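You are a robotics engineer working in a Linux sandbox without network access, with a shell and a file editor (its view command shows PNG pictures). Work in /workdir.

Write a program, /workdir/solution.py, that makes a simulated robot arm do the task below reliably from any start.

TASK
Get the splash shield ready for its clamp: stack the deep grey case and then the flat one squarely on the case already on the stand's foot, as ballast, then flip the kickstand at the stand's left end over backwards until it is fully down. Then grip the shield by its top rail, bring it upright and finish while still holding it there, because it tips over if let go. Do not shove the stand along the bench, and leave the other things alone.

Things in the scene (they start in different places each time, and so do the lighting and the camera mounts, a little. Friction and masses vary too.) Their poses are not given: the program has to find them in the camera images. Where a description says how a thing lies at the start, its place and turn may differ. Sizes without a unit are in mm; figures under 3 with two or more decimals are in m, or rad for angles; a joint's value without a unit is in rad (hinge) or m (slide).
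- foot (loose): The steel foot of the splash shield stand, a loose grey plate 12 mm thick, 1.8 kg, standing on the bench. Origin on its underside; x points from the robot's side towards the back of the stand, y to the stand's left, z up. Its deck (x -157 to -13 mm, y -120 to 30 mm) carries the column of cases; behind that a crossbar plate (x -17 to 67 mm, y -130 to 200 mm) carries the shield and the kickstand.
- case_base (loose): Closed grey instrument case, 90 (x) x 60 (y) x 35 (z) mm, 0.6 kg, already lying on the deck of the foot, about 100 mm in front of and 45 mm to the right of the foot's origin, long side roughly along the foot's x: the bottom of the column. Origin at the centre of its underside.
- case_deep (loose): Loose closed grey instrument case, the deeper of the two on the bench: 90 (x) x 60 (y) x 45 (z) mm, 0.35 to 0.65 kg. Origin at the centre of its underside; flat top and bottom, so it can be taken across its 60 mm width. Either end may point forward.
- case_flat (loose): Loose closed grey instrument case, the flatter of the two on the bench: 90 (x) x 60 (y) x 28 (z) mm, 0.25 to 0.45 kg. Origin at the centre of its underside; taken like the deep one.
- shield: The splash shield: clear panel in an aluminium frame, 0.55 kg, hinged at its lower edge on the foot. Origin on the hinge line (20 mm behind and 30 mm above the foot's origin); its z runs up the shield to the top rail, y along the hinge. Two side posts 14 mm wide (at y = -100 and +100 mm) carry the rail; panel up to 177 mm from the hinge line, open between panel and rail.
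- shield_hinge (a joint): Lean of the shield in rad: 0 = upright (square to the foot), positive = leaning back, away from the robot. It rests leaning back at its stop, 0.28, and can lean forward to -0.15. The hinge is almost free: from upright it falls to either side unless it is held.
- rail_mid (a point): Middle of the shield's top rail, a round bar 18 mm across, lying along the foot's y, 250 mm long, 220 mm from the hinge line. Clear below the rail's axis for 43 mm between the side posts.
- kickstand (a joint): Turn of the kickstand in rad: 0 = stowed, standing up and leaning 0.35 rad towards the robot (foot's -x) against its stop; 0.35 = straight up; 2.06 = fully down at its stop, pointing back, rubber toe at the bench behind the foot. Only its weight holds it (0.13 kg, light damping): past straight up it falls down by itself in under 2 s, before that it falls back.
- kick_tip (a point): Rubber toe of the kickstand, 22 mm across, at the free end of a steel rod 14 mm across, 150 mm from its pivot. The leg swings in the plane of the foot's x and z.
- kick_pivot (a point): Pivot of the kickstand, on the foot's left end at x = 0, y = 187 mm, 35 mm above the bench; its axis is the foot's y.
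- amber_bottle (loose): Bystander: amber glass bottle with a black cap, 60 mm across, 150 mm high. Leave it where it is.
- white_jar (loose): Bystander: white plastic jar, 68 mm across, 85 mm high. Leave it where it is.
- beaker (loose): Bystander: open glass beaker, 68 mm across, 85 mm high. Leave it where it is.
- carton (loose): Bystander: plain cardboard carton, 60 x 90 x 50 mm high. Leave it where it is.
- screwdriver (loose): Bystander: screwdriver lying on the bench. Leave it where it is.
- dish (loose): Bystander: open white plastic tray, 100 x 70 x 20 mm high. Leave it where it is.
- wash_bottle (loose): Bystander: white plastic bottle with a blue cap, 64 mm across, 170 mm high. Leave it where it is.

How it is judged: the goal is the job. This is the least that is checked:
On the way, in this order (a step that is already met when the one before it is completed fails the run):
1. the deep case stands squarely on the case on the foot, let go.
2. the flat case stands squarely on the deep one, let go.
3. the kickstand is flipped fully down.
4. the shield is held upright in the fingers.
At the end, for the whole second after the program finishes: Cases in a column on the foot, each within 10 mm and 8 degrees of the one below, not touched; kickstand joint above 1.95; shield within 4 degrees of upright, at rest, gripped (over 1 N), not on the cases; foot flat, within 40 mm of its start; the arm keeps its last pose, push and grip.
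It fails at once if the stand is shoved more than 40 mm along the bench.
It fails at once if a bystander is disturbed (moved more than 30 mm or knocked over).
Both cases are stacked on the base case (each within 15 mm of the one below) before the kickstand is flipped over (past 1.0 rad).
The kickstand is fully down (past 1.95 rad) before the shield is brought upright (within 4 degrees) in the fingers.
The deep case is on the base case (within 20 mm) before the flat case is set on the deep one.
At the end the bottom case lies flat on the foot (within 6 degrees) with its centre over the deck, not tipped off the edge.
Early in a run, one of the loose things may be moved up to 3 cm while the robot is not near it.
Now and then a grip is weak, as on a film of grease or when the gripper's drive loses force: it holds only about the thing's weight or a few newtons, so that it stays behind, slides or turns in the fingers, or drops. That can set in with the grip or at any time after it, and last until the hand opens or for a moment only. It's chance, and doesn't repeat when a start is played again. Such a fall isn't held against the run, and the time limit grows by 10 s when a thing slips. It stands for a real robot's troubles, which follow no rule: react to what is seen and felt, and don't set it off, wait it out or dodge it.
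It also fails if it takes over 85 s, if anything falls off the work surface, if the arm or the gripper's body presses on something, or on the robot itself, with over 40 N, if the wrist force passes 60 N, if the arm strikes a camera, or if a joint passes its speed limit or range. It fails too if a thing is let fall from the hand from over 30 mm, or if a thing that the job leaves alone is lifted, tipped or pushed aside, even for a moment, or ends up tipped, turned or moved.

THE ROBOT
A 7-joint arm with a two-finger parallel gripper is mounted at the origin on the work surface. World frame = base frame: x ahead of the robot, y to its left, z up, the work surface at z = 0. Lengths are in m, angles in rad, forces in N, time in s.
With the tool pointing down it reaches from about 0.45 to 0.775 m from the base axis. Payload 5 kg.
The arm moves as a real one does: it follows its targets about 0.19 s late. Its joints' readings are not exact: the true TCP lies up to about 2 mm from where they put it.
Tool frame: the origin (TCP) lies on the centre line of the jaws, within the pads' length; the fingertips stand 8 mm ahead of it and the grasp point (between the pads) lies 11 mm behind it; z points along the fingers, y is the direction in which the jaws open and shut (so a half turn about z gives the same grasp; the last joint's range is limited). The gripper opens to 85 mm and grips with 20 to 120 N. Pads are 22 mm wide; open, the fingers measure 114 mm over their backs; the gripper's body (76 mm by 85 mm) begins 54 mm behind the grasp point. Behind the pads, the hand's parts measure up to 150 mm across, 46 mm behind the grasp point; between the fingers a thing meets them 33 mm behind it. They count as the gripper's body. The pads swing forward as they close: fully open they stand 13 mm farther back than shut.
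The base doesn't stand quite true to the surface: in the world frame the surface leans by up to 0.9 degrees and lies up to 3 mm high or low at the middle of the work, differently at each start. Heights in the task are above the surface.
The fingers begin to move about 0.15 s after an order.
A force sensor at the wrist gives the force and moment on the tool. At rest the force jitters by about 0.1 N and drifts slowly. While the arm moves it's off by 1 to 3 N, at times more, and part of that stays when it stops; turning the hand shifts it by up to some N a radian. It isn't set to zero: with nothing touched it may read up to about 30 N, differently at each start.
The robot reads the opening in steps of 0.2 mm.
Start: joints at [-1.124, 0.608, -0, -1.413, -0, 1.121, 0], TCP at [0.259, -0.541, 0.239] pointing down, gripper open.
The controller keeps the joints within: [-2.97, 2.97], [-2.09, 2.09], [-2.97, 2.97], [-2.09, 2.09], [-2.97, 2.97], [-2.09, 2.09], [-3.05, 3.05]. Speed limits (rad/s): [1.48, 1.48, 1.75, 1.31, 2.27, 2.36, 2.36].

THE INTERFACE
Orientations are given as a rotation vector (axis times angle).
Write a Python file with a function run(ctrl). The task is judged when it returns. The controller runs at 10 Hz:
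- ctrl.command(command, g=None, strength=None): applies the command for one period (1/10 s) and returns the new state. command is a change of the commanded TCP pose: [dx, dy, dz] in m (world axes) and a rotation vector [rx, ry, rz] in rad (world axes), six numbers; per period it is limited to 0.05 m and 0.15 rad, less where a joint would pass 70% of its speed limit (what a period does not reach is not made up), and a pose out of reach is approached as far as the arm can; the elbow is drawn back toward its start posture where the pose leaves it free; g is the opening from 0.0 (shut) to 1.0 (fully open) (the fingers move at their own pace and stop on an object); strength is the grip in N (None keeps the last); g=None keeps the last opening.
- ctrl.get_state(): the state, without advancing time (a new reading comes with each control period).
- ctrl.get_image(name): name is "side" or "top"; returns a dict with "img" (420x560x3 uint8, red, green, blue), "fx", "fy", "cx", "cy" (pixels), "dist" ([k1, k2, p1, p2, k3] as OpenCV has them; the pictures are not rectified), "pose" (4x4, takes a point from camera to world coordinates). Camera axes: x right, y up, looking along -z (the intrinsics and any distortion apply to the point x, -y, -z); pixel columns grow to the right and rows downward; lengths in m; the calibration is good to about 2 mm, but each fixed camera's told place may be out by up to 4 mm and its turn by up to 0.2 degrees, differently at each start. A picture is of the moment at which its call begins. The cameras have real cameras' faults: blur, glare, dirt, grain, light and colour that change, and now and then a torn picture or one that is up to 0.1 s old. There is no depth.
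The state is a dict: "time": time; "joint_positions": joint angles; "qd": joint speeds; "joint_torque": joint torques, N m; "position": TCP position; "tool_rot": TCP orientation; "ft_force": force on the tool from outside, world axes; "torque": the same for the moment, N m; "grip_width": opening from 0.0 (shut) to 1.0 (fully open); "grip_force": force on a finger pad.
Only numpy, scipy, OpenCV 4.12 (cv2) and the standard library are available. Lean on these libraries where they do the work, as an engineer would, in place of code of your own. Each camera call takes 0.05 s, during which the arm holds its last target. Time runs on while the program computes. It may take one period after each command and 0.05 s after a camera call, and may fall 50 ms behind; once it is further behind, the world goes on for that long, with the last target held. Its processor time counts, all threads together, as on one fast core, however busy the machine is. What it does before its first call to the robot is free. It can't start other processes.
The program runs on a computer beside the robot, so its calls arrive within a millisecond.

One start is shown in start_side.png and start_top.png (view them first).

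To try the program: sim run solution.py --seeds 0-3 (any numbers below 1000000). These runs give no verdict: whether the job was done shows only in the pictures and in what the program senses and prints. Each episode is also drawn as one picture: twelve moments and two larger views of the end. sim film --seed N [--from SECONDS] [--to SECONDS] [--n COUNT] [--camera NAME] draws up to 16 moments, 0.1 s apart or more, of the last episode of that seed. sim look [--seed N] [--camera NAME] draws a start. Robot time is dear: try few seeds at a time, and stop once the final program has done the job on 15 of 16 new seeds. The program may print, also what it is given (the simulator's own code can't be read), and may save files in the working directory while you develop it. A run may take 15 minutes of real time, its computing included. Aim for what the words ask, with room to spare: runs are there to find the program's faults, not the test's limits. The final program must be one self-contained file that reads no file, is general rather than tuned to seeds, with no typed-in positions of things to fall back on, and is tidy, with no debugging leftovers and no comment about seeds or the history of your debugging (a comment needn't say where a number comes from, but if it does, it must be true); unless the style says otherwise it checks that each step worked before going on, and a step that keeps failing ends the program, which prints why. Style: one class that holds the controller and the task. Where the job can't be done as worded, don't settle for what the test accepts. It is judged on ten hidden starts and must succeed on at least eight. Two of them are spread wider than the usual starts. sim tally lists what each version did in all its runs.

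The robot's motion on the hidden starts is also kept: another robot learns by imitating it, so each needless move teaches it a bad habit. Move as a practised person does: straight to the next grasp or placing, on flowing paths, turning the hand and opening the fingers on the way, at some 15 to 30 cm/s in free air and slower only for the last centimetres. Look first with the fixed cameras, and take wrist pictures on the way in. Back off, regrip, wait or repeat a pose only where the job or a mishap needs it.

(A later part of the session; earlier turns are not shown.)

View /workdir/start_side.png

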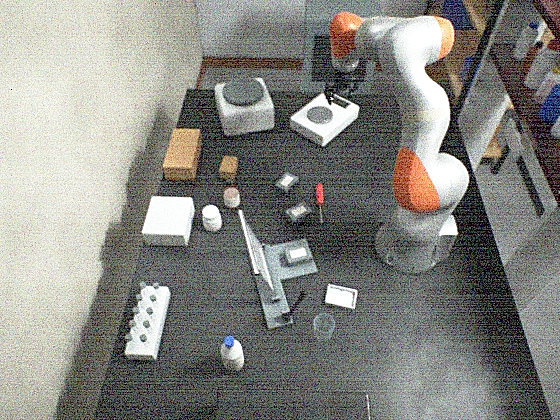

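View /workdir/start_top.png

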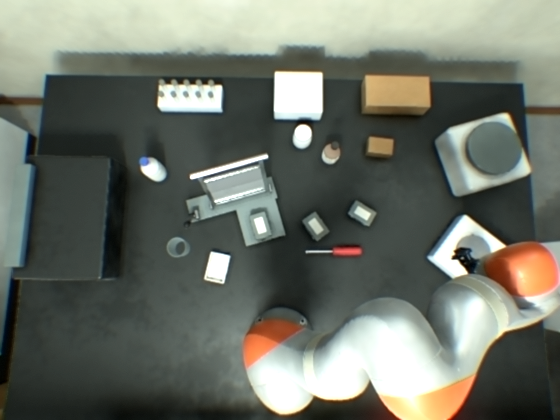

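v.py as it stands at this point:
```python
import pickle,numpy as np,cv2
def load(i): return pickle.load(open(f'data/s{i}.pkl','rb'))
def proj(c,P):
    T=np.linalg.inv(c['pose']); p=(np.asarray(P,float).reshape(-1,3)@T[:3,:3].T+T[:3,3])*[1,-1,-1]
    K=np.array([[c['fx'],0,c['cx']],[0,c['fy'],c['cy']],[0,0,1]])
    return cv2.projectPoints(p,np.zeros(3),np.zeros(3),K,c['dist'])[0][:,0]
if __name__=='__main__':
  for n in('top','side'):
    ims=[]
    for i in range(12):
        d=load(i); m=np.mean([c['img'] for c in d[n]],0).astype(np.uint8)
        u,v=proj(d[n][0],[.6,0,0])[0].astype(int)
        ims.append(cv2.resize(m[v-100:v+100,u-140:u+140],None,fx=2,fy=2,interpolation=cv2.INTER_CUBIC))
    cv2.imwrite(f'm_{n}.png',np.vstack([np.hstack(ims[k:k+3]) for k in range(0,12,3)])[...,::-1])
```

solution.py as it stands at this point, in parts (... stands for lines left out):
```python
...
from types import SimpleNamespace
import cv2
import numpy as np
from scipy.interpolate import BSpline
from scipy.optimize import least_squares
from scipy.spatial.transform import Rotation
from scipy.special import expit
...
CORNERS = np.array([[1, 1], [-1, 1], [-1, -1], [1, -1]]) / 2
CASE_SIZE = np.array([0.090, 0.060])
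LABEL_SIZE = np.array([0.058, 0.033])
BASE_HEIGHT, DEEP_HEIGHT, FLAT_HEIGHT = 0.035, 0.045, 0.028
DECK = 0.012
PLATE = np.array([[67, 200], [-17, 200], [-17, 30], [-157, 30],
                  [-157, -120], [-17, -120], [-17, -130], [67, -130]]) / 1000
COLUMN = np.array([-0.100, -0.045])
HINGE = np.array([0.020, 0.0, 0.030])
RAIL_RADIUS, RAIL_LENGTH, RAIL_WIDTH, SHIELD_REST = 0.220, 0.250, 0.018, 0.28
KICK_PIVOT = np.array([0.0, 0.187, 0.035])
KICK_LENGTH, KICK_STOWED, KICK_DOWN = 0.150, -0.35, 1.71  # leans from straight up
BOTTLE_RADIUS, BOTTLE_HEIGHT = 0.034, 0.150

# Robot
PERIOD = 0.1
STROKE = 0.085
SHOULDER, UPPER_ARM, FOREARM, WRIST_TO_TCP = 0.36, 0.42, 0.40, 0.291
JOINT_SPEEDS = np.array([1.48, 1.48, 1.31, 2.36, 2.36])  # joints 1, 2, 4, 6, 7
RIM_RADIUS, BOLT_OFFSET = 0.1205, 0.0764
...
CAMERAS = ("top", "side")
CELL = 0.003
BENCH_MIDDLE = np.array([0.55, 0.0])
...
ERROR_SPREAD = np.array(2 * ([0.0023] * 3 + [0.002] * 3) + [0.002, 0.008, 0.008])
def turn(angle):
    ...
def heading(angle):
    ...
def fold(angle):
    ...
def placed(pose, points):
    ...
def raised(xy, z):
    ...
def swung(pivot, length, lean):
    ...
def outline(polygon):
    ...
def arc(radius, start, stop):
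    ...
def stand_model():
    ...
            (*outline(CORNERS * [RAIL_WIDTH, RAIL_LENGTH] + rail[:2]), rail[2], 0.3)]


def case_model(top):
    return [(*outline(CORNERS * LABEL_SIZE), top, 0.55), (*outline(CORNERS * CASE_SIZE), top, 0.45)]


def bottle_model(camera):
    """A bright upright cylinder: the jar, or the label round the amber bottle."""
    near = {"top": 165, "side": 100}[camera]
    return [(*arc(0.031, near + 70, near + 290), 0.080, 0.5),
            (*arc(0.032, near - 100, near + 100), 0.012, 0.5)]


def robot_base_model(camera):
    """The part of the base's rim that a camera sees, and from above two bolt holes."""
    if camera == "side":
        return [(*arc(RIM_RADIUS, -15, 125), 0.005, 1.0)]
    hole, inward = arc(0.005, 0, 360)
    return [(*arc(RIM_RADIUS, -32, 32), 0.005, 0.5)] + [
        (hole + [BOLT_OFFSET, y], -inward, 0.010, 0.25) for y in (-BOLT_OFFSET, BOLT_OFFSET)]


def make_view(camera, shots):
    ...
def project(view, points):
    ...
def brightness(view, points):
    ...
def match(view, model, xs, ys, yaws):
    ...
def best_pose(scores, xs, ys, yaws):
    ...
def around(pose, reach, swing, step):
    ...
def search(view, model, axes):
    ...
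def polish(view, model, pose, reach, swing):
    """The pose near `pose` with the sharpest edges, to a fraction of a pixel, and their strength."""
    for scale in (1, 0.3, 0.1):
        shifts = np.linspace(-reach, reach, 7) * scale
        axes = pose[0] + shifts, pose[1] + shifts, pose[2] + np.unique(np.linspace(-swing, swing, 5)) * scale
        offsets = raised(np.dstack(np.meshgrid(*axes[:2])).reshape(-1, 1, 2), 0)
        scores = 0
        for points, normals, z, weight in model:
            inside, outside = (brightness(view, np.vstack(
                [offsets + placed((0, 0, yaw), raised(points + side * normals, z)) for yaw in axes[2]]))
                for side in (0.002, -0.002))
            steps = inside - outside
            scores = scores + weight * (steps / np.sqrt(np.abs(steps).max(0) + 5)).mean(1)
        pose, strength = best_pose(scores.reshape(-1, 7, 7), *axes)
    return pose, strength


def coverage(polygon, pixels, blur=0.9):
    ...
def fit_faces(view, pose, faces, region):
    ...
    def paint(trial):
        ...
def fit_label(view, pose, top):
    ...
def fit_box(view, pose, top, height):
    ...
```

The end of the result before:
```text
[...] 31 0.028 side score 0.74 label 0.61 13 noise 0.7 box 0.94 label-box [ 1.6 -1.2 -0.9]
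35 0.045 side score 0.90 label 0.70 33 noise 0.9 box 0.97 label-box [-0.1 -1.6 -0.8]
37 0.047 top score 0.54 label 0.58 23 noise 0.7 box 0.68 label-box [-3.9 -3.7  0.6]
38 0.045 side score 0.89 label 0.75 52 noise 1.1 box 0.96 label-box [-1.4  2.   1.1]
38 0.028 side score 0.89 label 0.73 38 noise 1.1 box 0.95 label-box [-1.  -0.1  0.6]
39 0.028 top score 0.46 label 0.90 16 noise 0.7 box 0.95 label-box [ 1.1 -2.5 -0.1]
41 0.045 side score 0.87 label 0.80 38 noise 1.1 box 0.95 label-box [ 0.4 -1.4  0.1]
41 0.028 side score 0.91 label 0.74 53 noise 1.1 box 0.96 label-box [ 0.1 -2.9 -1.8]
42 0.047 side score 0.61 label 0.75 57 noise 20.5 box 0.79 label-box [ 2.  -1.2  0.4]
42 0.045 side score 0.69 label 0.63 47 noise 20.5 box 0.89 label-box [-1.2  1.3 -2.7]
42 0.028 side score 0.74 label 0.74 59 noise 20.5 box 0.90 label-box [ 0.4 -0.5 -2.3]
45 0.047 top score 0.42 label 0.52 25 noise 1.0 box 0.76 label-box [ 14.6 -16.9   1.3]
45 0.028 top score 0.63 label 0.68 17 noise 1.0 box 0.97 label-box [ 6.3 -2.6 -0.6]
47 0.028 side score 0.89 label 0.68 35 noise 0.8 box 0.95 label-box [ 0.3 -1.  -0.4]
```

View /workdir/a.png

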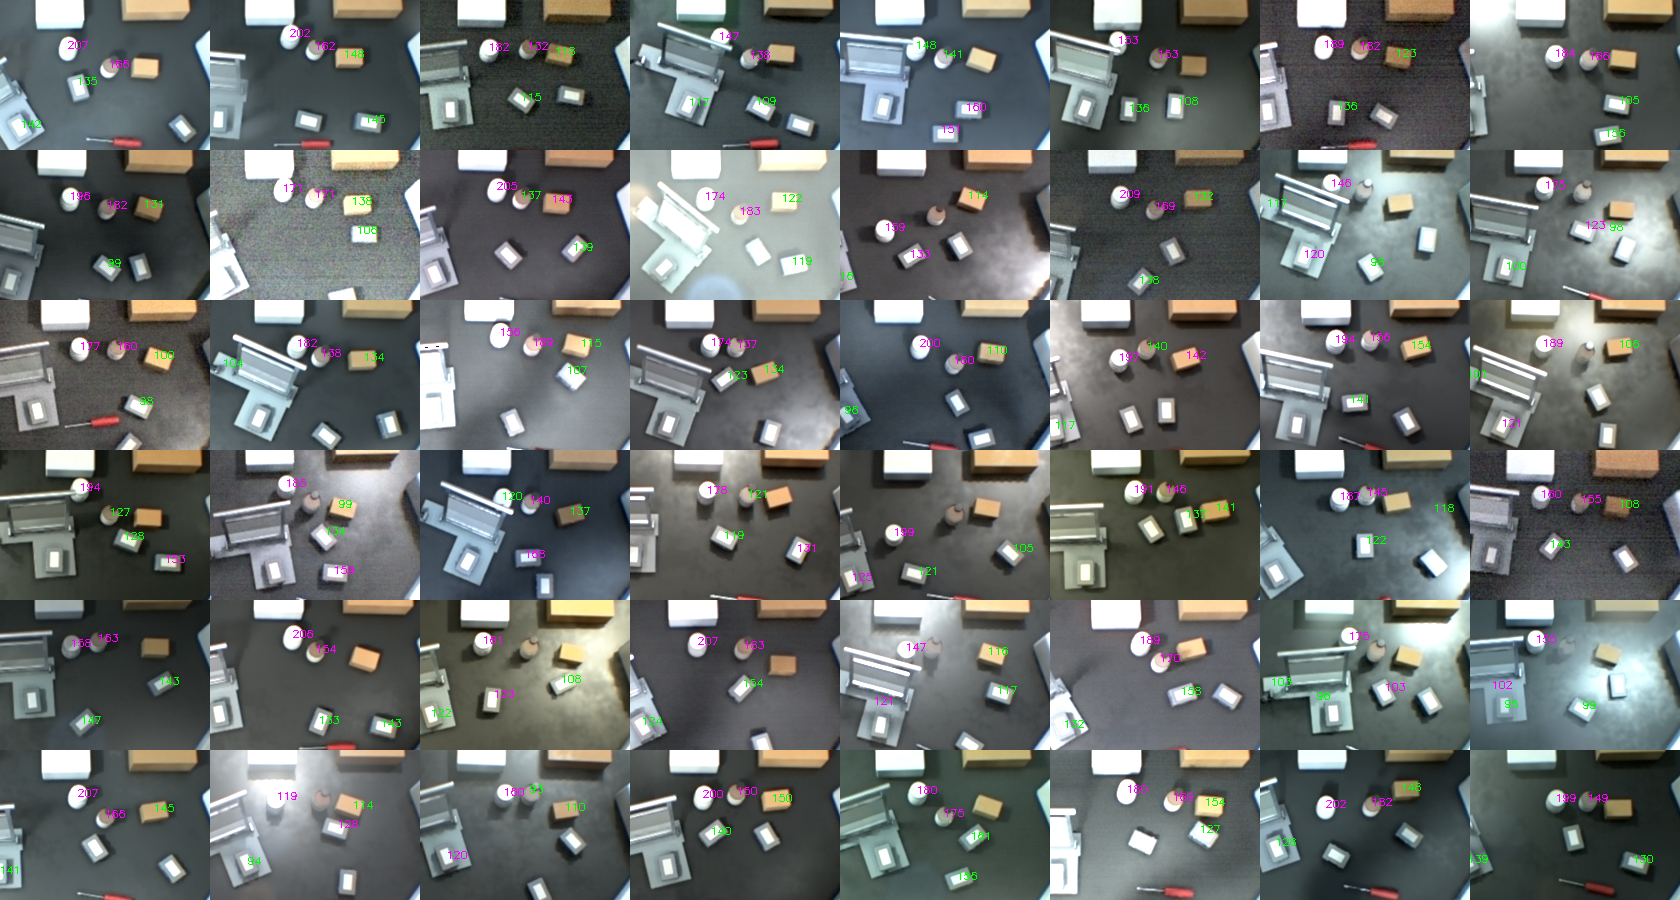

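```bash
cd /workdir; python3 - <<'E'
import re
s=open('solution.py').read()
a=s.index('def bottle_model'); b=s.index('def robot_base_model'); s=s[:a]+s[b:]
s=s.replace("BOTTLE_RADIUS, BOTTLE_HEIGHT = 0.034, 0.150\n","")
s=s.replace('''# Vision
''','''# Motion
SPEED, TURN_SPEED, ACCELERATION = 0.28, 1.2, 0.7
CREEP_SPEED, PUSH_SPEED = 0.006, 0.13
TRAVEL_HEIGHT = 0.150  # takes the hand and a case over the column and the low bystanders
LANE_RADIUS = 0.45  # the hand travels near the robot, in front of the tall things
CASE_OPENING, RAIL_OPENING = 0.075, 0.055
CARRY_GRIP, LIGHT_GRIP = 40, 20
ATTEMPTS = 5

# Vision
''')
s=s.replace('''        offsets = raised(np.dstack(np.meshgrid(*axes[:2])).reshape(-1, 1, 2), 0)
        scores = 0
        for points, normals, z, weight in model:
''','''        offsets = raised(np.dstack(np.meshgrid(*axes[:2])).reshape(-1, 1, 2), 0)
        scores = 0
        for points, normals, z, weight in model:
            stride = 1 + len(points) // 100
            points, normals = points[::stride], normals[::stride]
''')
s+='''

def sighting(view, pose, z, spread):
    """A pose as one camera sees it at height z, and how the unknown errors would shift it."""
    ray = raised(pose[:2], z) - view.eye
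    flatten = np.column_stack([np.eye(2), -ray[:2] / ray[2]])
    shift = np.zeros((2, len(ERROR_SPREAD)))
    first = 6 * CAMERAS.index(view.camera)
    shift[:, first:first + 6] = flatten @ np.hstack([np.eye(3), np.cross(np.eye(3), ray).T])
    shift[:, -3:] = np.outer(flatten[:, 2], [1, *(pose[:2] - BENCH_MIDDLE)])
    return SimpleNamespace(pose=pose, spread=spread, shift=shift, per_height=flatten[:, 2])


def mean_pose(poses, spreads):
    """Weighted mean of the poses that agree with the surest one, and its spread."""
    poses, spreads = np.array(poses), np.array(spreads)
    surest = poses[spreads.argmin()]
    offsets = np.column_stack([poses[:, :2] - surest[:2], fold(poses[:, 2] - surest[2])])
    weights = (np.linalg.norm(offsets[:, :2], axis=1) < 0.008) / spreads ** 2
    return surest + weights @ offsets / weights.sum(), weights.sum() ** -0.5


def sight_case(view, guess, top, height, reach, swing):
    """Look for a case near a guess; None if this view does not show it."""
    peak, score = search(view, case_model(top), around(guess, reach, swing, 10))
    starts = [peak] if score > 0.6 else [peak, guess]
    box, explained, _ = max((fit_box(view, s, top, height) for s in starts), key=lambda fit: fit[1])
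    on_bench = top - height < DECK / 2
    fits = []
    if explained > 0.8:
        fits.append((box, 0.0015 if on_bench else 0.004))
    label, explained, contrast = fit_label(view, peak if score > 0.5 else box, top)
    if explained > 0.7 and contrast > 12:
        fits.append((label, 0.0005 + 0.035 / contrast))
    if not fits or score < 0.28:
        return None
    pose, spread = mean_pose(*zip(*fits))
    return sighting(view, pose, top, spread)


def sight_stand(view, guess, reach, swing):
    """Look for the stand near a guess; None if this view does not show it."""
    peak, score = search(view, stand_model(), around(guess, reach, swing, 4))
    if score < 0.5:
        return None
    return sighting(view, polish(view, stand_model(), peak, 0.006, 0.04)[0], DECK, 0.002)


def darkness(view, foot, lean, lengths):
    """How much darker than the plate on both sides of it the kickstand's rod would lie at a lean."""
    rod = placed(foot, swung(KICK_PIVOT, lengths, lean))
    across = np.cross(rod[-1] - rod[0], rod[0] - view.eye)
    offsets = np.outer(np.arange(-0.018, 0.0181, 0.002), across / np.linalg.norm(across))
    profile = brightness(view, offsets[:, None] + rod).mean(1)
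    return 1 - profile[6:13].min() / (min(profile[:7].max(), profile[12:].max()) + 1)


# ---------------------------------------------------------------- motion

def joint_angles(poses):
    """Joints 1, 2, 4, 6 and 7 for hand poses, with the arm in an upright plane."""
    x, y, z, yaw = poses.T
    out, up = np.hypot(x, y), z + WRIST_TO_TCP - SHOULDER
    bend = np.arccos(np.clip((out ** 2 + up ** 2 - UPPER_ARM ** 2 - FOREARM ** 2)
                             / (2 * UPPER_ARM * FOREARM), -1, 1))
    lean = np.arctan2(out, up) - np.arctan2(FOREARM * np.sin(bend), UPPER_ARM + FOREARM * np.cos(bend))
    azimuth = np.arctan2(y, x)
    return np.column_stack([azimuth, lean, -bend, np.pi - lean - bend, azimuth - yaw])


def trajectory(points, first_speed, last_speed, top_speed):
    """Hand poses, one a period, on a spline with these control points, and the way left at each."""
    degree = min(2, len(points) - 1)
    knots = np.pad(np.linspace(0, 1, len(points) - degree + 1), degree, "edge")
    path = BSpline(knots, np.array(points), degree)(np.linspace(0, 1, 300))
    moves = np.diff(path, axis=0) * [1, 1, 1, 0.05]
    steps = np.linalg.norm(moves, axis=1) + 1e-9
    bends = np.linalg.norm(np.gradient(moves / steps[:, None], axis=0), axis=1) / steps
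    durations = np.max([steps / top_speed, steps * np.sqrt(bends / ACCELERATION),
                        np.abs(np.diff(path[:, 3])) / TURN_SPEED,
                        (np.abs(np.diff(joint_angles(path), axis=0)) / (0.6 * JOINT_SPEEDS)).max(1)], 0)
    way = np.r_[0, np.cumsum(steps)]
    gain = 2 * ACCELERATION * way
    squares = np.r_[first_speed, (steps / durations)[1:], last_speed] ** 2
    squares = np.minimum.accumulate(squares - gain) + gain
    squares = np.minimum.accumulate((squares + gain)[::-1])[::-1] - gain
    speeds = np.sqrt(np.maximum(squares, 1e-8))
    times = np.r_[0, np.cumsum(2 * steps / (speeds[1:] + speeds[:-1]))]
    ticks = np.linspace(0, times[-1], int(np.ceil(times[-1] / PERIOD)) + 1)[1:]
    poses = np.column_stack([np.interp(ticks, times, column) for column in path.T])
    return poses, way[-1] - np.interp(ticks, times, way)


def at_height(pose, z):
    return np.array([pose[0], pose[1], z, pose[3]])


class Mishap(Exception):
    """A case is not where it should be; it has to be found and stacked again."""


class Failure(Exception):
    """The job cannot be finished."""


class ShieldTask:
    """The controller and the steps of the job."""

    def __init__(self, ctrl):
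        self.ctrl = ctrl
        self.state = ctrl.get_state()
        forward = Rotation.from_rotvec(self.state["tool_rot"]).apply([1, 0, 0])
        self.target = np.r_[self.state["position"], np.arctan2(forward[1], forward[0])]
        self.velocity = np.zeros(4)
        self.opening, self.strength = STROKE, CARRY_GRIP
        self.errors = np.zeros(len(ERROR_SPREAD))
        self.eyes = {}
        self.foot = None
        self.base = self.new_case("base", BASE_HEIGHT, None)
        self.deep = self.new_case("deep", DEEP_HEIGHT, self.base)
        self.flat = self.new_case("flat", FLAT_HEIGHT, self.deep)
        self.unchecked = None  # a case that has been set down but not yet seen there

    @staticmethod
    def new_case(name, height, below):
        """`top` is the lid's height above the bench; `below` is the case that it belongs on."""
        return SimpleNamespace(name=name, height=height, below=below, pose=None,
                               top=height if below else DECK + height, stacked=below is None)

    # ------------------------------------------------------------ the job

    def run(self):
        self.survey()
        self.build_column()
        self.flip_kickstand()
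        self.raise_shield()

    def build_column(self):
        """Stack both cases and arrive in front of the kickstand."""
        for _ in range(ATTEMPTS):
            try:
                for case in (self.deep, self.flat):
                    if not case.stacked:
                        self.pick(case)
                        self.set_down(case)
                self.approach_kickstand()
                return
            except Mishap as mishap:
                reason, case = mishap.args
                print(f"{self.state['time']:.1f} s: the {case.name} case {reason}")
                self.recover(case)
        raise Failure("the cases would not stay stacked")

    def pick(self, case):
        self.opening, self.strength = CASE_OPENING, CARRY_GRIP
        self.come_down_on(case, lambda: self.grasp_pose(case, case.pose, case.top))
        self.confirm_placing()
        self.opening = 0
        self.step()
        self.step()
        if not self.wait_for_grip(CASE_SIZE[1]):
            raise Mishap("was not gripped", case)

    def set_down(self, case):
        top = case.below.top + case.height

        def seat():
            return self.grasp_pose(case, case.below.pose, top)

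        self.come_down_on(case.below, lambda: seat() + [0, 0, 0.004, 0], held=case)
        self.touch_down(case, seat()[2])
        self.release(CASE_OPENING, CASE_SIZE[1])
        case.pose, case.top, case.stacked = case.below.pose.copy(), top, True
        self.unchecked = case

    def come_down_on(self, case, goal, held=None):
        """Go to the pose `goal()` over a case, looking on the way in whether it has been moved."""
        chances = [(camera, far, near) for camera in CAMERAS for far, near in ((0.32, 0.16), (0.15, 0.06))]
        moved = True
        while moved:
            moved, free_force = False, self.lift_force()
            for left in self.glide(self.route(goal()), CREEP_SPEED if held else 0):
                if held:
                    self.check_hold(held)
                    if left < 0.12:
                        self.strength = LIGHT_GRIP
                if left > 0.07:
                    free_force = self.lift_force()
                elif self.lift_force() - free_force > 10:
                    self.halt()
                    if held:
                        return
                    raise Mishap("is blocked or not where it was seen", case)
                self.check_placing()
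                due = [c for c in chances if c[2] < left < c[1] and self.can_see(c[0], case)]
                if due:
                    chances.remove(due[0])
                    if self.has_moved(case, due[0][0]):
                        moved = True
                        break
            self.free_force = free_force

    def touch_down(self, case, seat_height):
        """Creep down until the column carries the case; a case that hangs askew is pressed level."""
        while self.target[2] > seat_height - 0.010:
            self.check_hold(case)
            early = self.state["position"][2] > seat_height + 0.004
            if self.lift_force() - self.free_force > (18 if early else 4):
                self.halt()
                return
            self.step(self.target - [0, 0, (3 if early else 1) * CREEP_SPEED * PERIOD, 0])

    def recover(self, case):
        """Let go, clear the view if need be and find the case again."""
        if self.unchecked is case or self.opening > 0:
            self.brake()
        else:
            self.brake()
            self.release(CASE_OPENING, 0.062)
        case.stacked, self.unchecked = False, None
        self.find_again(case)

    def approach_kickstand(self):
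        """Bring the shut fingers in front of the toe, already moving towards it."""
        start = self.kick_pose(-0.105)
        behind = self.kick_pose(-0.135) + [0, 0, 0.015, 0]
        top = max(self.target[2], self.flat.top + 0.10)
        points = [self.target + [0, 0, 0.005, 0], at_height(self.target, top),
                  at_height((self.target + behind) / 2, top), behind, start]
        for _ in self.glide(points, PUSH_SPEED):
            if self.state["position"][2] > self.flat.top + 0.025:
                self.opening, self.strength = 0, LIGHT_GRIP
            self.check_placing()
        self.confirm_placing()

    def flip_kickstand(self):
        """Push the toe past straight up and, while the leg falls, go on to above the rail."""
        for attempt in range(3):
            if attempt:
                self.opening = 0
                start = self.kick_pose(-0.125)
                self.move([at_height(self.kick_pose(-0.03), self.target[2]), at_height(start, self.target[2]),
                           start, self.kick_pose(-0.105)], PUSH_SPEED)
            self.move([self.kick_pose(0.005 + 0.01 * attempt)], PUSH_SPEED, PUSH_SPEED)
            above = self.rail_pose(SHIELD_REST) + [0, 0, 0.045, 0]
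            self.opening = RAIL_OPENING
            high = above[2] + 0.025
            self.move([self.kick_pose(0.035), at_height(self.kick_pose(0.035), high - 0.05),
                       at_height(self.kick_pose(0.035), high), at_height(above, high), above], PUSH_SPEED)
            deadline = self.state["time"] + 1.5
            while self.state["time"] < deadline:
                if self.kickstand_is_down():
                    return
                self.step()
        raise Failure("the kickstand would not go down")

    def raise_shield(self):
        for _ in range(3):
            self.move([self.rail_pose(SHIELD_REST)])
            self.opening, self.strength = 0, LIGHT_GRIP
            if not self.wait_for_grip(RAIL_WIDTH):
                self.release(RAIL_OPENING, 0.04)
                continue
            self.swing_shield(SHIELD_REST, 0)
            self.strength = CARRY_GRIP
            for _ in range(4):
                self.step()
            return
        raise Failure("the rail would not stay in the fingers")

    def swing_shield(self, start, stop):
        """Take the rail along its arc, yielding to what the hinge does not allow."""
        free_force, give = self.state["ft_force"].copy(), np.zeros(3)
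        for phase in np.linspace(0, np.pi, 10)[1:]:
            lean = stop + (start - stop) * (1 + np.cos(phase)) / 2
            back = np.r_[heading(self.foot[2]) * np.cos(lean), -np.sin(lean)]
            force = self.state["ft_force"] - free_force
            force -= back * (force @ back)
            give += 2e-5 * (force - np.clip(force, -3, 3))
            self.step(self.rail_pose(lean) + np.r_[give, 0])

    # ------------------------------------------------------------ hand poses and routes

    def on_bench(self, point):
        """A point given above a level bench, moved to where the leaning bench puts it."""
        lift, slopes = self.errors[-3], self.errors[-2:]
        return np.r_[point[:2] - slopes * point[2], point[2] + lift + slopes @ (point[:2] - BENCH_MIDDLE)]

    def hand_pose(self, point, yaw):
        """Of the two hand poses that give a grasp, the nearer one that the last joint allows."""
        yaw = self.target[3] + fold(yaw - self.target[3])
        twist = yaw - np.arctan2(point[1], point[0])
        return np.r_[point, yaw - np.pi * np.sign(twist) * (abs(twist) > 2.7)]

    def grasp_pose(self, case, pose, top):
        """The pads take the upper part of the case, well clear of what it stands on."""
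        z = top - (0.013 if case is self.flat else 0.019)
        return self.hand_pose(np.r_[pose[:2], self.on_bench(raised(pose[:2], z))[2]], pose[2])

    def kick_pose(self, x):
        point = self.on_bench(placed(self.foot, [x, KICK_PIVOT[1], 0.165]))
        return self.hand_pose(point, self.foot[2] + np.pi / 2)

    def rail_pose(self, lean):
        """The rail between the pads; at its stop the grip draws it forward, never into the stop."""
        rail = swung(HINGE, RAIL_RADIUS, min(lean, SHIELD_REST - 0.02))
        return self.hand_pose(self.on_bench(placed(self.foot, rail - [0, 0, 0.009])), self.foot[2] + np.pi / 2)

    def route(self, goal):
        """Control points up from here, across the bench and straight down to the goal."""
        here = self.target + 0.25 * self.velocity
        landing = goal + [0, 0, 0.005, 0]
        if np.linalg.norm(goal[:2] - here[:2]) < 0.05 and here[2] > goal[2] + 0.04:
            return [at_height(goal, here[2]), landing, goal]
        points = []
        if here[2] < TRAVEL_HEIGHT - 0.02:
            points = [here + [0, 0, 0.005, 0], at_height(here, TRAVEL_HEIGHT)]
        via = np.r_[self.way_round(here[:2], goal[:2]), max(TRAVEL_HEIGHT, 0.8 * here[2]), (here[3] + goal[3]) / 2]
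        return points + [via, at_height(goal, TRAVEL_HEIGHT), landing, goal]

    def way_round(self, start, goal):
        """The control point of a short way that keeps near the lane and clear of the shield."""
        offsets = np.arange(-0.2, 0.201, 0.02)
        vias = (start + goal) / 2 + np.dstack(np.meshgrid(offsets, offsets)).reshape(-1, 1, 2)
        t = np.linspace(0, 1, 17)[:, None]
        ways = (np.maximum(1 - 2 * t, 0) * start + np.maximum(2 * t - 1, 0) * goal
                + (1 - np.abs(2 * t - 1)) * vias)
        edge = swung(HINGE, np.linspace(0, RAIL_RADIUS, 3), SHIELD_REST)[:, :2] - [0, RAIL_LENGTH / 2]
        gaps = np.linalg.norm(ways[:, :, None] - placed(self.foot, edge), axis=3).min(2)
        radii = np.linalg.norm(ways, axis=2)
        cost = ((np.linalg.norm(np.diff(ways, axis=1), axis=2) ** 2).sum(1) ** 0.5 * 4
                + 30 * np.maximum(0.115 - gaps, 0).mean(1)
                + 30 * np.maximum(LANE_RADIUS - 0.02 - radii, 0).mean(1)
                + 0.7 * np.maximum(radii - LANE_RADIUS, 0).mean(1))
        return vias[cost.argmin(), 0]

    # ------------------------------------------------------------ moving and feeling

    def step(self, pose=None):
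        """Command a hand pose, or hold the last one, for one period."""
        change = np.zeros(4) if pose is None else pose - self.target
        self.state = self.ctrl.command([*change[:3], 0, 0, change[3]], g=self.opening / STROKE,
                                       strength=self.strength)
        self.target, self.velocity = self.target + change, change / PERIOD

    def glide(self, points, last_speed=0, top_speed=SPEED):
        """Move on from the present motion along a spline, yielding the way left after each period."""
        speed = np.linalg.norm(self.velocity[:3])
        lead = [self.target + 0.15 * self.velocity] if speed > 0.03 and len(points) > 1 else []
        for pose, left in zip(*trajectory([self.target, *lead, *points], speed, last_speed, top_speed)):
            self.step(pose)
            yield left
        if not last_speed:
            self.velocity = np.zeros(4)

    def move(self, points, last_speed=0, top_speed=SPEED):
        for _ in self.glide(points, last_speed, top_speed):
            pass

    def brake(self):
        self.step(self.target + self.velocity * PERIOD / 2)
        self.velocity = np.zeros(4)

    def halt(self):
        """Stop a descent at once by drawing the target back to where the hand is."""
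        self.step(at_height(self.target, self.state["position"][2] + 0.0003))
        self.velocity = np.zeros(4)

    def lift_force(self):
        return self.state["ft_force"][2]

    def width(self):
        return self.state["grip_width"] * STROKE

    def wait_for_grip(self, width):
        """Whether the closing fingers come to rest on something of this width."""
        for _ in range(15):
            before = self.width()
            self.step()
            if self.state["grip_force"] > 1 and abs(self.width() - before) < 0.0007:
                break
        return abs(self.width() - width) < 0.005 and self.state["grip_force"] > 1

    def release(self, opening, width):
        self.opening = opening
        for _ in range(15):
            self.step()
            if self.width() > width + 0.005:
                return
        raise Failure("the fingers do not open")

    def check_hold(self, case):
        if self.width() < CASE_SIZE[1] - 0.006:
            raise Mishap("slipped from the fingers", case)

    # ------------------------------------------------------------ looking

    def look(self, cameras, frames=1):
        shots = [[self.ctrl.get_image(camera) for camera in cameras] for _ in range(frames)]
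        views = [make_view(camera, column) for camera, column in zip(cameras, zip(*shots))]
        self.eyes.update((view.camera, view.eye) for view in views)
        return views

    def can_see(self, camera, case):
        """Whether the arm and the shield leave a camera's line of sight to a case's lid free."""
        tcp = self.state["position"]
        azimuth, lean = self.state["joint_positions"][:2]
        elbow = np.r_[UPPER_ARM * np.sin(lean) * heading(azimuth), SHOULDER + UPPER_ARM * np.cos(lean)]
        wrist = tcp + [0, 0, WRIST_TO_TCP]
        centres = np.vstack([np.linspace(tcp + [0, 0, 0.02], wrist, 8), np.linspace(wrist, elbow, 9),
                             np.linspace(elbow, [0, 0, SHOULDER], 9)])
        radii = np.r_[0.06, [0.075] * 7, [0.095] * 18]
        lid = raised(case.pose[:2], case.top)
        ray = (self.eyes[camera] - lid) / np.linalg.norm(self.eyes[camera] - lid)
        return bool((np.linalg.norm(np.cross(centres - lid, ray), axis=1) > radii + 0.02).all())

    def fuse(self, sightings):
        """The pose of a thing from its sightings, with the known errors taken out; None if unseen."""
        seen = [s for s in sightings if s]
        if not seen:
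            return None
        return mean_pose([s.pose - np.r_[s.shift @ self.errors, 0] for s in seen],
                         [np.hypot(s.spread, 0.001) for s in seen])[0]

    def survey(self):
        """Find the stand and the cases, and calibrate the cameras."""
        for frames in (3, 5, 9):
            views = self.look(CAMERAS, frames)
            axes = np.arange(0.42, 0.78, CELL), np.arange(-0.15, 0.38, CELL), np.radians(np.arange(-66, 67, 6))
            rough = search(views[0], stand_model(), axes)[0]
            stand = [sight_stand(view, rough, 0.021, 4) for view in views]
            self.foot = self.fuse(stand)
            if self.foot is None:
                continue
            column = np.r_[placed(self.foot, COLUMN), self.foot[2]]
            base = [sight_case(view, column, self.base.top, BASE_HEIGHT, 0.036, 20) for view in views]
            peaks = self.case_peaks(views, 0.036, [column], 2)
            pairs = [[[sight_case(view, peak, case.height, case.height, 0.021, 10) for view in views]
                      for peak, case in zip(order, (self.deep, self.flat))] for order in (peaks, peaks[::-1])]
            pairs = [pair for pair in pairs if all(map(any, pair))]
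            if not any(base) or not pairs:
                continue
            marks = [(view, *polish(view, robot_base_model(view.camera), np.zeros(3), 0.009, 0)) for view in views]
            marks = [sighting(view, pose, 0.005, 0.006 / strength) for view, pose, strength in marks if strength > 2]
            fits = [self.calibrate(marks, [stand, base, *pair]) for pair in pairs]
            best = int(np.argmin([fit.cost for fit in fits]))
            self.errors = fits[best].x * ERROR_SPREAD
            self.foot, self.base.pose, self.deep.pose, self.flat.pose = map(self.fuse, (stand, base, *pairs[best]))
            return
        raise Failure("the stand and the three cases were not all found")

    @staticmethod
    def calibrate(marks, things):
        """The errors, in spreads, that put the robot's base at the origin and make the cameras agree."""
        rows = [(np.c_[m.shift[:, :-3], np.zeros((2, 3))], m.pose[:2], m.spread) for m in marks]
        rows += [(a.shift - b.shift, a.pose[:2] - b.pose[:2], np.hypot(a.spread, b.spread))
                 for a, b in things if a and b]

        def residuals(x):
            misses = [(shift @ (x * ERROR_SPREAD) - seen) / spread for shift, seen, spread in rows]
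            return np.concatenate([x, *misses])

        return least_squares(residuals, np.zeros(len(ERROR_SPREAD)), loss="soft_l1", f_scale=2)

    @staticmethod
    def case_peaks(views, top, taken, count):
        """The likeliest poses of cases on the bench, away from those already known."""
        axes = np.arange(0.28, 0.80, CELL), np.arange(-0.56, 0.36, CELL), np.radians(np.arange(0, 180, 12))
        above, aside = (match(view, case_model(top), *axes) for view in views)
        scores = above + np.array([cv2.dilate(layer, np.ones((9, 9), np.uint8)) for layer in aside])
        poses = list(taken)
        for _ in range(count):
            for x, y, _ in poses:
                scores[:, np.hypot(*np.meshgrid(axes[0] - x, axes[1] - y)) < 0.05] = 0
            poses.append(best_pose(scores, *axes)[0])
        return poses[len(taken):]

    def locate(self, case, views, reach=0.042):
        return self.fuse([sight_case(view, case.pose, case.top, case.height, reach, 20) for view in views])

    def has_moved(self, case, camera):
        """Look at a case, and if it has been moved look again and take over its new pose."""
        for frames in (1, 2):
            pose = self.locate(case, self.look([camera], frames))
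            if pose is None or (np.linalg.norm(pose[:2] - case.pose[:2]) < 0.004
                                and abs(fold(pose[2] - case.pose[2])) < 0.07):
                return False
        print(f"{self.state['time']:.1f} s: the {case.name} case has been moved")
        case.pose = pose
        return True

    def check_placing(self):
        """Once a camera sees the case last set down, check that it stands squarely."""
        case = self.unchecked
        cameras = [camera for camera in CAMERAS if case and self.can_see(camera, case)]
        if not cameras:
            return
        for frames in (1, 3):
            pose = self.locate(case, self.look(cameras, frames), 0.021)
            below = case.below.pose
            if pose is not None and (np.linalg.norm(pose[:2] - below[:2]) < 0.007
                                     and abs(fold(pose[2] - below[2])) < 0.09):
                case.pose, self.unchecked = pose, None
                return
        raise Mishap("does not stand squarely", case)

    def confirm_placing(self):
        self.check_placing()

    def find_again(self, case):
        raise Failure("lost")

    def kickstand_is_down(self):
        views = self.look(["side"])
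        return True


def run(ctrl):
    cv2.setNumThreads(1)
    try:
        ShieldTask(ctrl).run()
    except Failure as failure:
        print(f"Stopped: {failure}")
'''
open('solution.py','w').write(s)
E
cat > t6.py <<'E'
from solution import *; import solution as S; from v import load; import time,sys,pickle
cv2.setNumThreads(1)
np.set_printoptions(precision=1,suppress=True,linewidth=200)
class C:
    def __init__(s,d): s.d=d; s.k={'top':0,'side':0}
    def get_state(s): return s.d['s']
    def get_image(s,n): s.k[n]+=1; return s.d[n][(s.k[n]-1)%4]
ims=[]
import glob
N=len(glob.glob('data/s*.pkl'))
for i in range(N):
    d=load(i); T=ShieldTask(C(d)); costs=[]
    def cal(m,t):
        f=ShieldTask.calibrate(m,t); costs.append((round(f.cost,1),''.join('%d'%bool(s) for th in t for s in th))); return f
    T.calibrate=cal
    t=time.time(); T.survey(); t=time.time()-t
    rail=placed(T.foot,[.081,-.125])
    print(i,[(float(a),b) for a,b in sorted(costs)],'bench',T.errors[-3:]*[1e3,57.3,57.3],'base',turn(-T.foot[2])@(T.base.pose[:2]-T.foot[:2])*1e3,'r',np.array([np.linalg.norm(c.pose[:2]) for c in(T.base,T.deep,T.flat)])*100,'rail gap %.0f'%min(1e3*np.linalg.norm(c.pose[:2]-rail) for c in(T.deep,T.flat)),'t %.2f'%t,T.ctrl.k['top'])
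    v=make_view('top',d['top'][:1]); im=cv2.resize(d['top'][0]['img'],None,fx=2,fy=2,interpolation=cv2.INTER_CUBIC)
    def line(P,c): cv2.polylines(im,[np.int32((project(v,P)*2+.5)*8)],False,c,1,cv2.LINE_AA,3)
    for c,top,col in((T.deep,T.deep.top,(255,0,0)),(T.flat,T.flat.top,(0,255,0))):
        for sg in(1,-1): line(placed(c.pose,raised((CORNERS*[.024,.015]+[0,sg*.045])[[0,1,2,3,0]],.025)),col)
        for g in (T.grasp_pose(c,c.pose,c.top),T.grasp_pose(c,T.base.pose,.1)):
            P,_=trajectory([T.target]+T.route(g),0,0,SPEED); line(raised(P[:,:2],.04),col); T.target=g
    ims.append(im[230:560,330:900])
for k in range(0,N,16): cv2.imwrite(f'a{k//16}.png',np.vstack([np.hstack(ims[j:j+4]) for j in range(k,k+16,4)])[...,::-1])
E
python3 t6.py
```

View /workdir/a1.png

```text
0 [(2.9, '11111111'), (30.7, '11111111')] bench [ 0.3 -0.2  0. ] base [-101.3  -45.7] r [45.  59.3 64.9] rail gap 251 t 1.16 3
1 [(2.5, '11111111'), (40.1, '11111111')] bench [ 0.8 -0.   0.5] base [-97.3 -41.1] r [47.8 60.1 49.2] rail gap 282 t 1.23 3
2 [(5.1, '11111111'), (41.4, '11111111')] bench [-0.1 -0.1  0.4] base [-99.6 -43. ] r [49.6 67.9 57.5] rail gap 258 t 1.25 3
3 [(0.6, '11111111'), (47.2, '11111111')] bench [0.4 0.  0. ] base [-105.3  -45.5] r [49.3 55.9 60.4] rail gap 208 t 1.16 3
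4 [(1.9, '11111111'), (28.3, '11111111')] bench [-0.7  0.1  0.4] base [-104.4  -47.1] r [49.9 57.  45.1] rail gap 286 t 1.40 3
5 [(1.2, '11111111'), (40.0, '11111111')] bench [-0.4 -0.   0.1] base [-99.1 -45.6] r [51.1 58.6 51.9] rail gap 159 t 1.05 3
6 [(1.1, '11111111'), (36.2, '11111111')] bench [0.1 0.  0.2] base [-95.5 -43.7] r [51.3 55.6 50.6] rail gap 279 t 1.12 3
7 [(2.1, '11111111'), (25.8, '11111111')] bench [0.2 0.  0.6] base [-102.9  -41.8] r [49.9 50.6 62.5] rail gap 518 t 1.10 3
8 [(1.1, '11111111'), (38.9, '11111111')] bench [ 0.6 -0.1  0.1] base [-96.9 -45.7] r [42.7 59.  52.3] rail gap 256 t 1.21 3
9 [(3.7, '11011111'), (27.9, '11011111')] bench [-0.3 -0.2  0.1] base [-98.  -40.5] r [44.6 46.5 71.5] rail gap 514 t 1.22 3
10 [(2.7, '11111111'), (41.4, '11111111')] bench [-0.5 -0.   0.5] base [-99.5 -48.9] r [43.  51.7 66.8] rail gap 284 t 1.10 3
11 [(3.0, '11111111'), (24.4, '11111111')] bench [-0.9  0.   0.3] base [-103.5  -39.7] r [47.4 62.6 59.7] rail gap 168 t 1.31 3
12 [(1.5, '11111111'), (5.7, '11111011')] bench [-0.5  0.  -0.1] base [-102.1  -47.3] r [46.7 61.2 52. ] rail gap 295 t 1.18 3
13 [(1.6, '11111111'), (38.7, '11111111')] bench [ 0.1 -0.2  0.4] base [-104.5  -40.3] r [43.6 58.1 43.3] rail gap 270 t 1.12 3
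14 [(1.7, '11111111'), (27.2, '11111111')] bench [ 1.  -0.   0.2] base [-99.  -43.9] r [48.9 71.4 50.9] rail gap 208 t 1.21 3
15 [(1.9, '11111111'), (30.4, '11111111')] bench [-0.4 -0.1  0.3] base [-100.4  -48.3] r [45.6 64.4 63.5] rail gap 177 t 1.10 3
16 [(3.3, '11111111'), (25.5, '11111111')] bench [ 0.  -0.2  0.1] base [-99.6 -49.3] r [50.9 60.1 45.7] rail gap 369 t 1.27 3
17 [(3.4, '11111111'), (39.2, '11111111')] bench [1.  0.  0.4] base [-102.7  -46.5] r [45.5 63.5 45.8] rail gap 219 t 1.25 3
18 [(1.9, '11011111'), (26.4, '11011111')] bench [0.3 0.  0.1] base [-91.5 -43.1] r [49.2 70.6 45.3] rail gap 318 t 1.24 3
19 [(2.8, '11111110'), (4.9, '11111011')] bench [0.2 0.1 0.3] base [-102.8  -42.2] r [44.8 54.  64.7] rail gap 75 t 1.31 3
20 [(1.2, '11111111'), (36.4, '11111111')] bench [ 0.2  0.  -0.1] base [-100.6  -48.9] r [48.4 51.7 58.1] rail gap 462 t 1.07 3
21 [(4.9, '11111111'), (46.3, '11111111')] bench [-0.3  0.1  0.1] base [-99.3 -40.8] r [46.5 56.5 49. ] rail gap 299 t 1.09 3
22 [(1.0, '11111111'), (36.9, '11111111')] bench [-0.7 -0.   0. ] base [-101.2  -40. ] r [44.  55.8 54. ] rail gap 117 t 1.11 3
23 [(1.4, '11111111'), (22.9, '11111111')] bench [-0.2 -0.   0.2] base [-99.3 -41. ] r [42.2 60.5 50.9] rail gap 215 t 1.02 3
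24 [(4.0, '11111111'), (49.5, '11111111')] bench [1.7 0.  0.3] base [-99.6 -44.6] r [49.5 63.5 65.2] rail gap 238 t 1.11 3
25 [(1.0, '11111111'), (39.1, '11111111')] bench [ 0.4 -0.2 -0.1] base [-106.5  -47.7] r [43.4 50.  60.5] rail gap 158 t 1.05 3
26 [(2.8, '11111111'), (41.1, '11111111')] bench [-0.7  0.1 -0. ] base [-95.6 -44.2] r [47.8 54.1 48.2] rail gap 141 t 1.28 3
27 [(3.3, '11111111'), (34.0, '11111111')] bench [ 0.9 -0.   0.5] base [-96.7 -42.3] r [51.9 57.7 67.7] rail gap 278 t 1.21 3
28 [(1.8, '11111111'), (29.4, '11111111')] bench [ 1.5 -0.1  0.1] base [-104.7  -46.7] r [46.3 68.7 46.5] rail gap 277 t 1.08 3
29 [(4.2, '11111111'), (38.2, '11111111')] bench [ 0.7  0.1 -0.6] base [-104.2  -49.2] r [45.3 70.2 62.8] rail gap 173 t 1.20 3
30 [(2.2, '11111111'), (23.4, '11111111')] bench [-0.2 -0.1 -0.2] base [-96.3 -40.8] r [47.3 66.  59.2] rail gap 367 t 1.15 3
31 [(3.6, '11111111'), (20.9, '11111111')] bench [ 0.3 -0.   0.4] base [-97.3 -50. ] r [52.8 66.4 58.3] rail gap 180 t 1.29 3
32 [(2.9, '11111111'), (37.8, '11111111')] bench [ 1.4 -0.1  0. ] base [-98.7 -40.8] r [51.1 44.3 70.6] rail gap 288 t 1.22 3
33 [(1.1, '11111111'), (40.3, '11111111')] bench [-0.2  0.   0.1] base [-99.3 -45.6] r [48.  60.4 48.4] rail gap 390 t 1.30 3
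34 [(1.2, '11111111'), (38.5, '11111111')] bench [ 0.1  0.1 -0.1] base [-99.3 -42.2] r [49.4 54.  70. ] rail gap 232 t 1.28 3
35 [(4.5, '11111111'), (35.3, '11111111')] bench [-0.9  0.1  0.6] base [-103.3  -50.2] r [46.2 46.1 61.9] rail gap 378 t 1.29 3
36 [(1.7, '11111111'), (34.0, '11111111')] bench [-0.4 -0.1  0.2] base [-100.3  -44.2] r [43.2 70.4 48.4] rail gap 304 t 0.99 3
37 [(22.1, '11111111'), (55.0, '11111111')] bench [-1.4  0.4 -1.2] base [-104.2  -46.4] r [47.1 62.7 71.5] rail gap 474 t 1.41 3
38 [(28.9, '11111111'), (50.3, '11111111')] bench [-0.   0.3 -0.6] base [-96.5 -48. ] r [46.4 66.6 60.3] rail gap 165 t 1.31 3
39 [(1.1, '11111111'), (33.2, '11111111')] bench [ 0.3 -0.   0.4] base [-99.1 -42. ] r [50.8 54.6 70. ] rail gap 299 t 1.25 3
40 [(3.7, '11111111'), (37.8, '11111111')] bench [ 0.2 -0.1 -0.5] base [-99.  -40.2] r [50.6 56.8 64.1] rail gap 296 t 1.17 3
41 [(3.5, '11111111'), (34.7, '11111111')] bench [ 1.6 -0.1 -0.5] base [-97.9 -46. ] r [47.  65.8 51.3] rail gap 330 t 1.19 3
42 [(2.8, '11111111'), (29.3, '11111111')] bench [-0.3  0.   0.6] base [-104.6  -41. ] r [49.3 68.9 46.3] rail gap 456 t 1.34 3
43 [(3.2, '11111111'), (34.1, '11111111')] bench [ 2.   0.  -0.1] base [-98.5 -48. ] r [46.3 60.1 66.6] rail gap 149 t 1.30 3
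44 [(3.5, '11111111'), (47.3, '11111111')] bench [ 1.1 -0.  -0.8] base [-105.5  -40.4] r [50.9 65.4 49.3] rail gap 340 t 1.06 3
45 [(1.1, '11011111'), (23.2, '11011111')] bench [ 0.2 -0.   0.1] base [-100.4  -42.3] r [46.3 69.3 57.8] rail gap 240 t 1.40 3
46 [(1.9, '11111111'), (38.9, '11111111')] bench [-0.2  0.  -0.5] base [-96.7 -48.5] r [52.5 66.7 49.4] rail gap 301 t 1.36 3
47 [(5.4, '11111111'), (32.2, '11111111')] bench [-0.1 -0.1 -0.1] base [-96.  -46.2] r [51.7 61.4 58.8] rail gap 401 t 1.27 3
```

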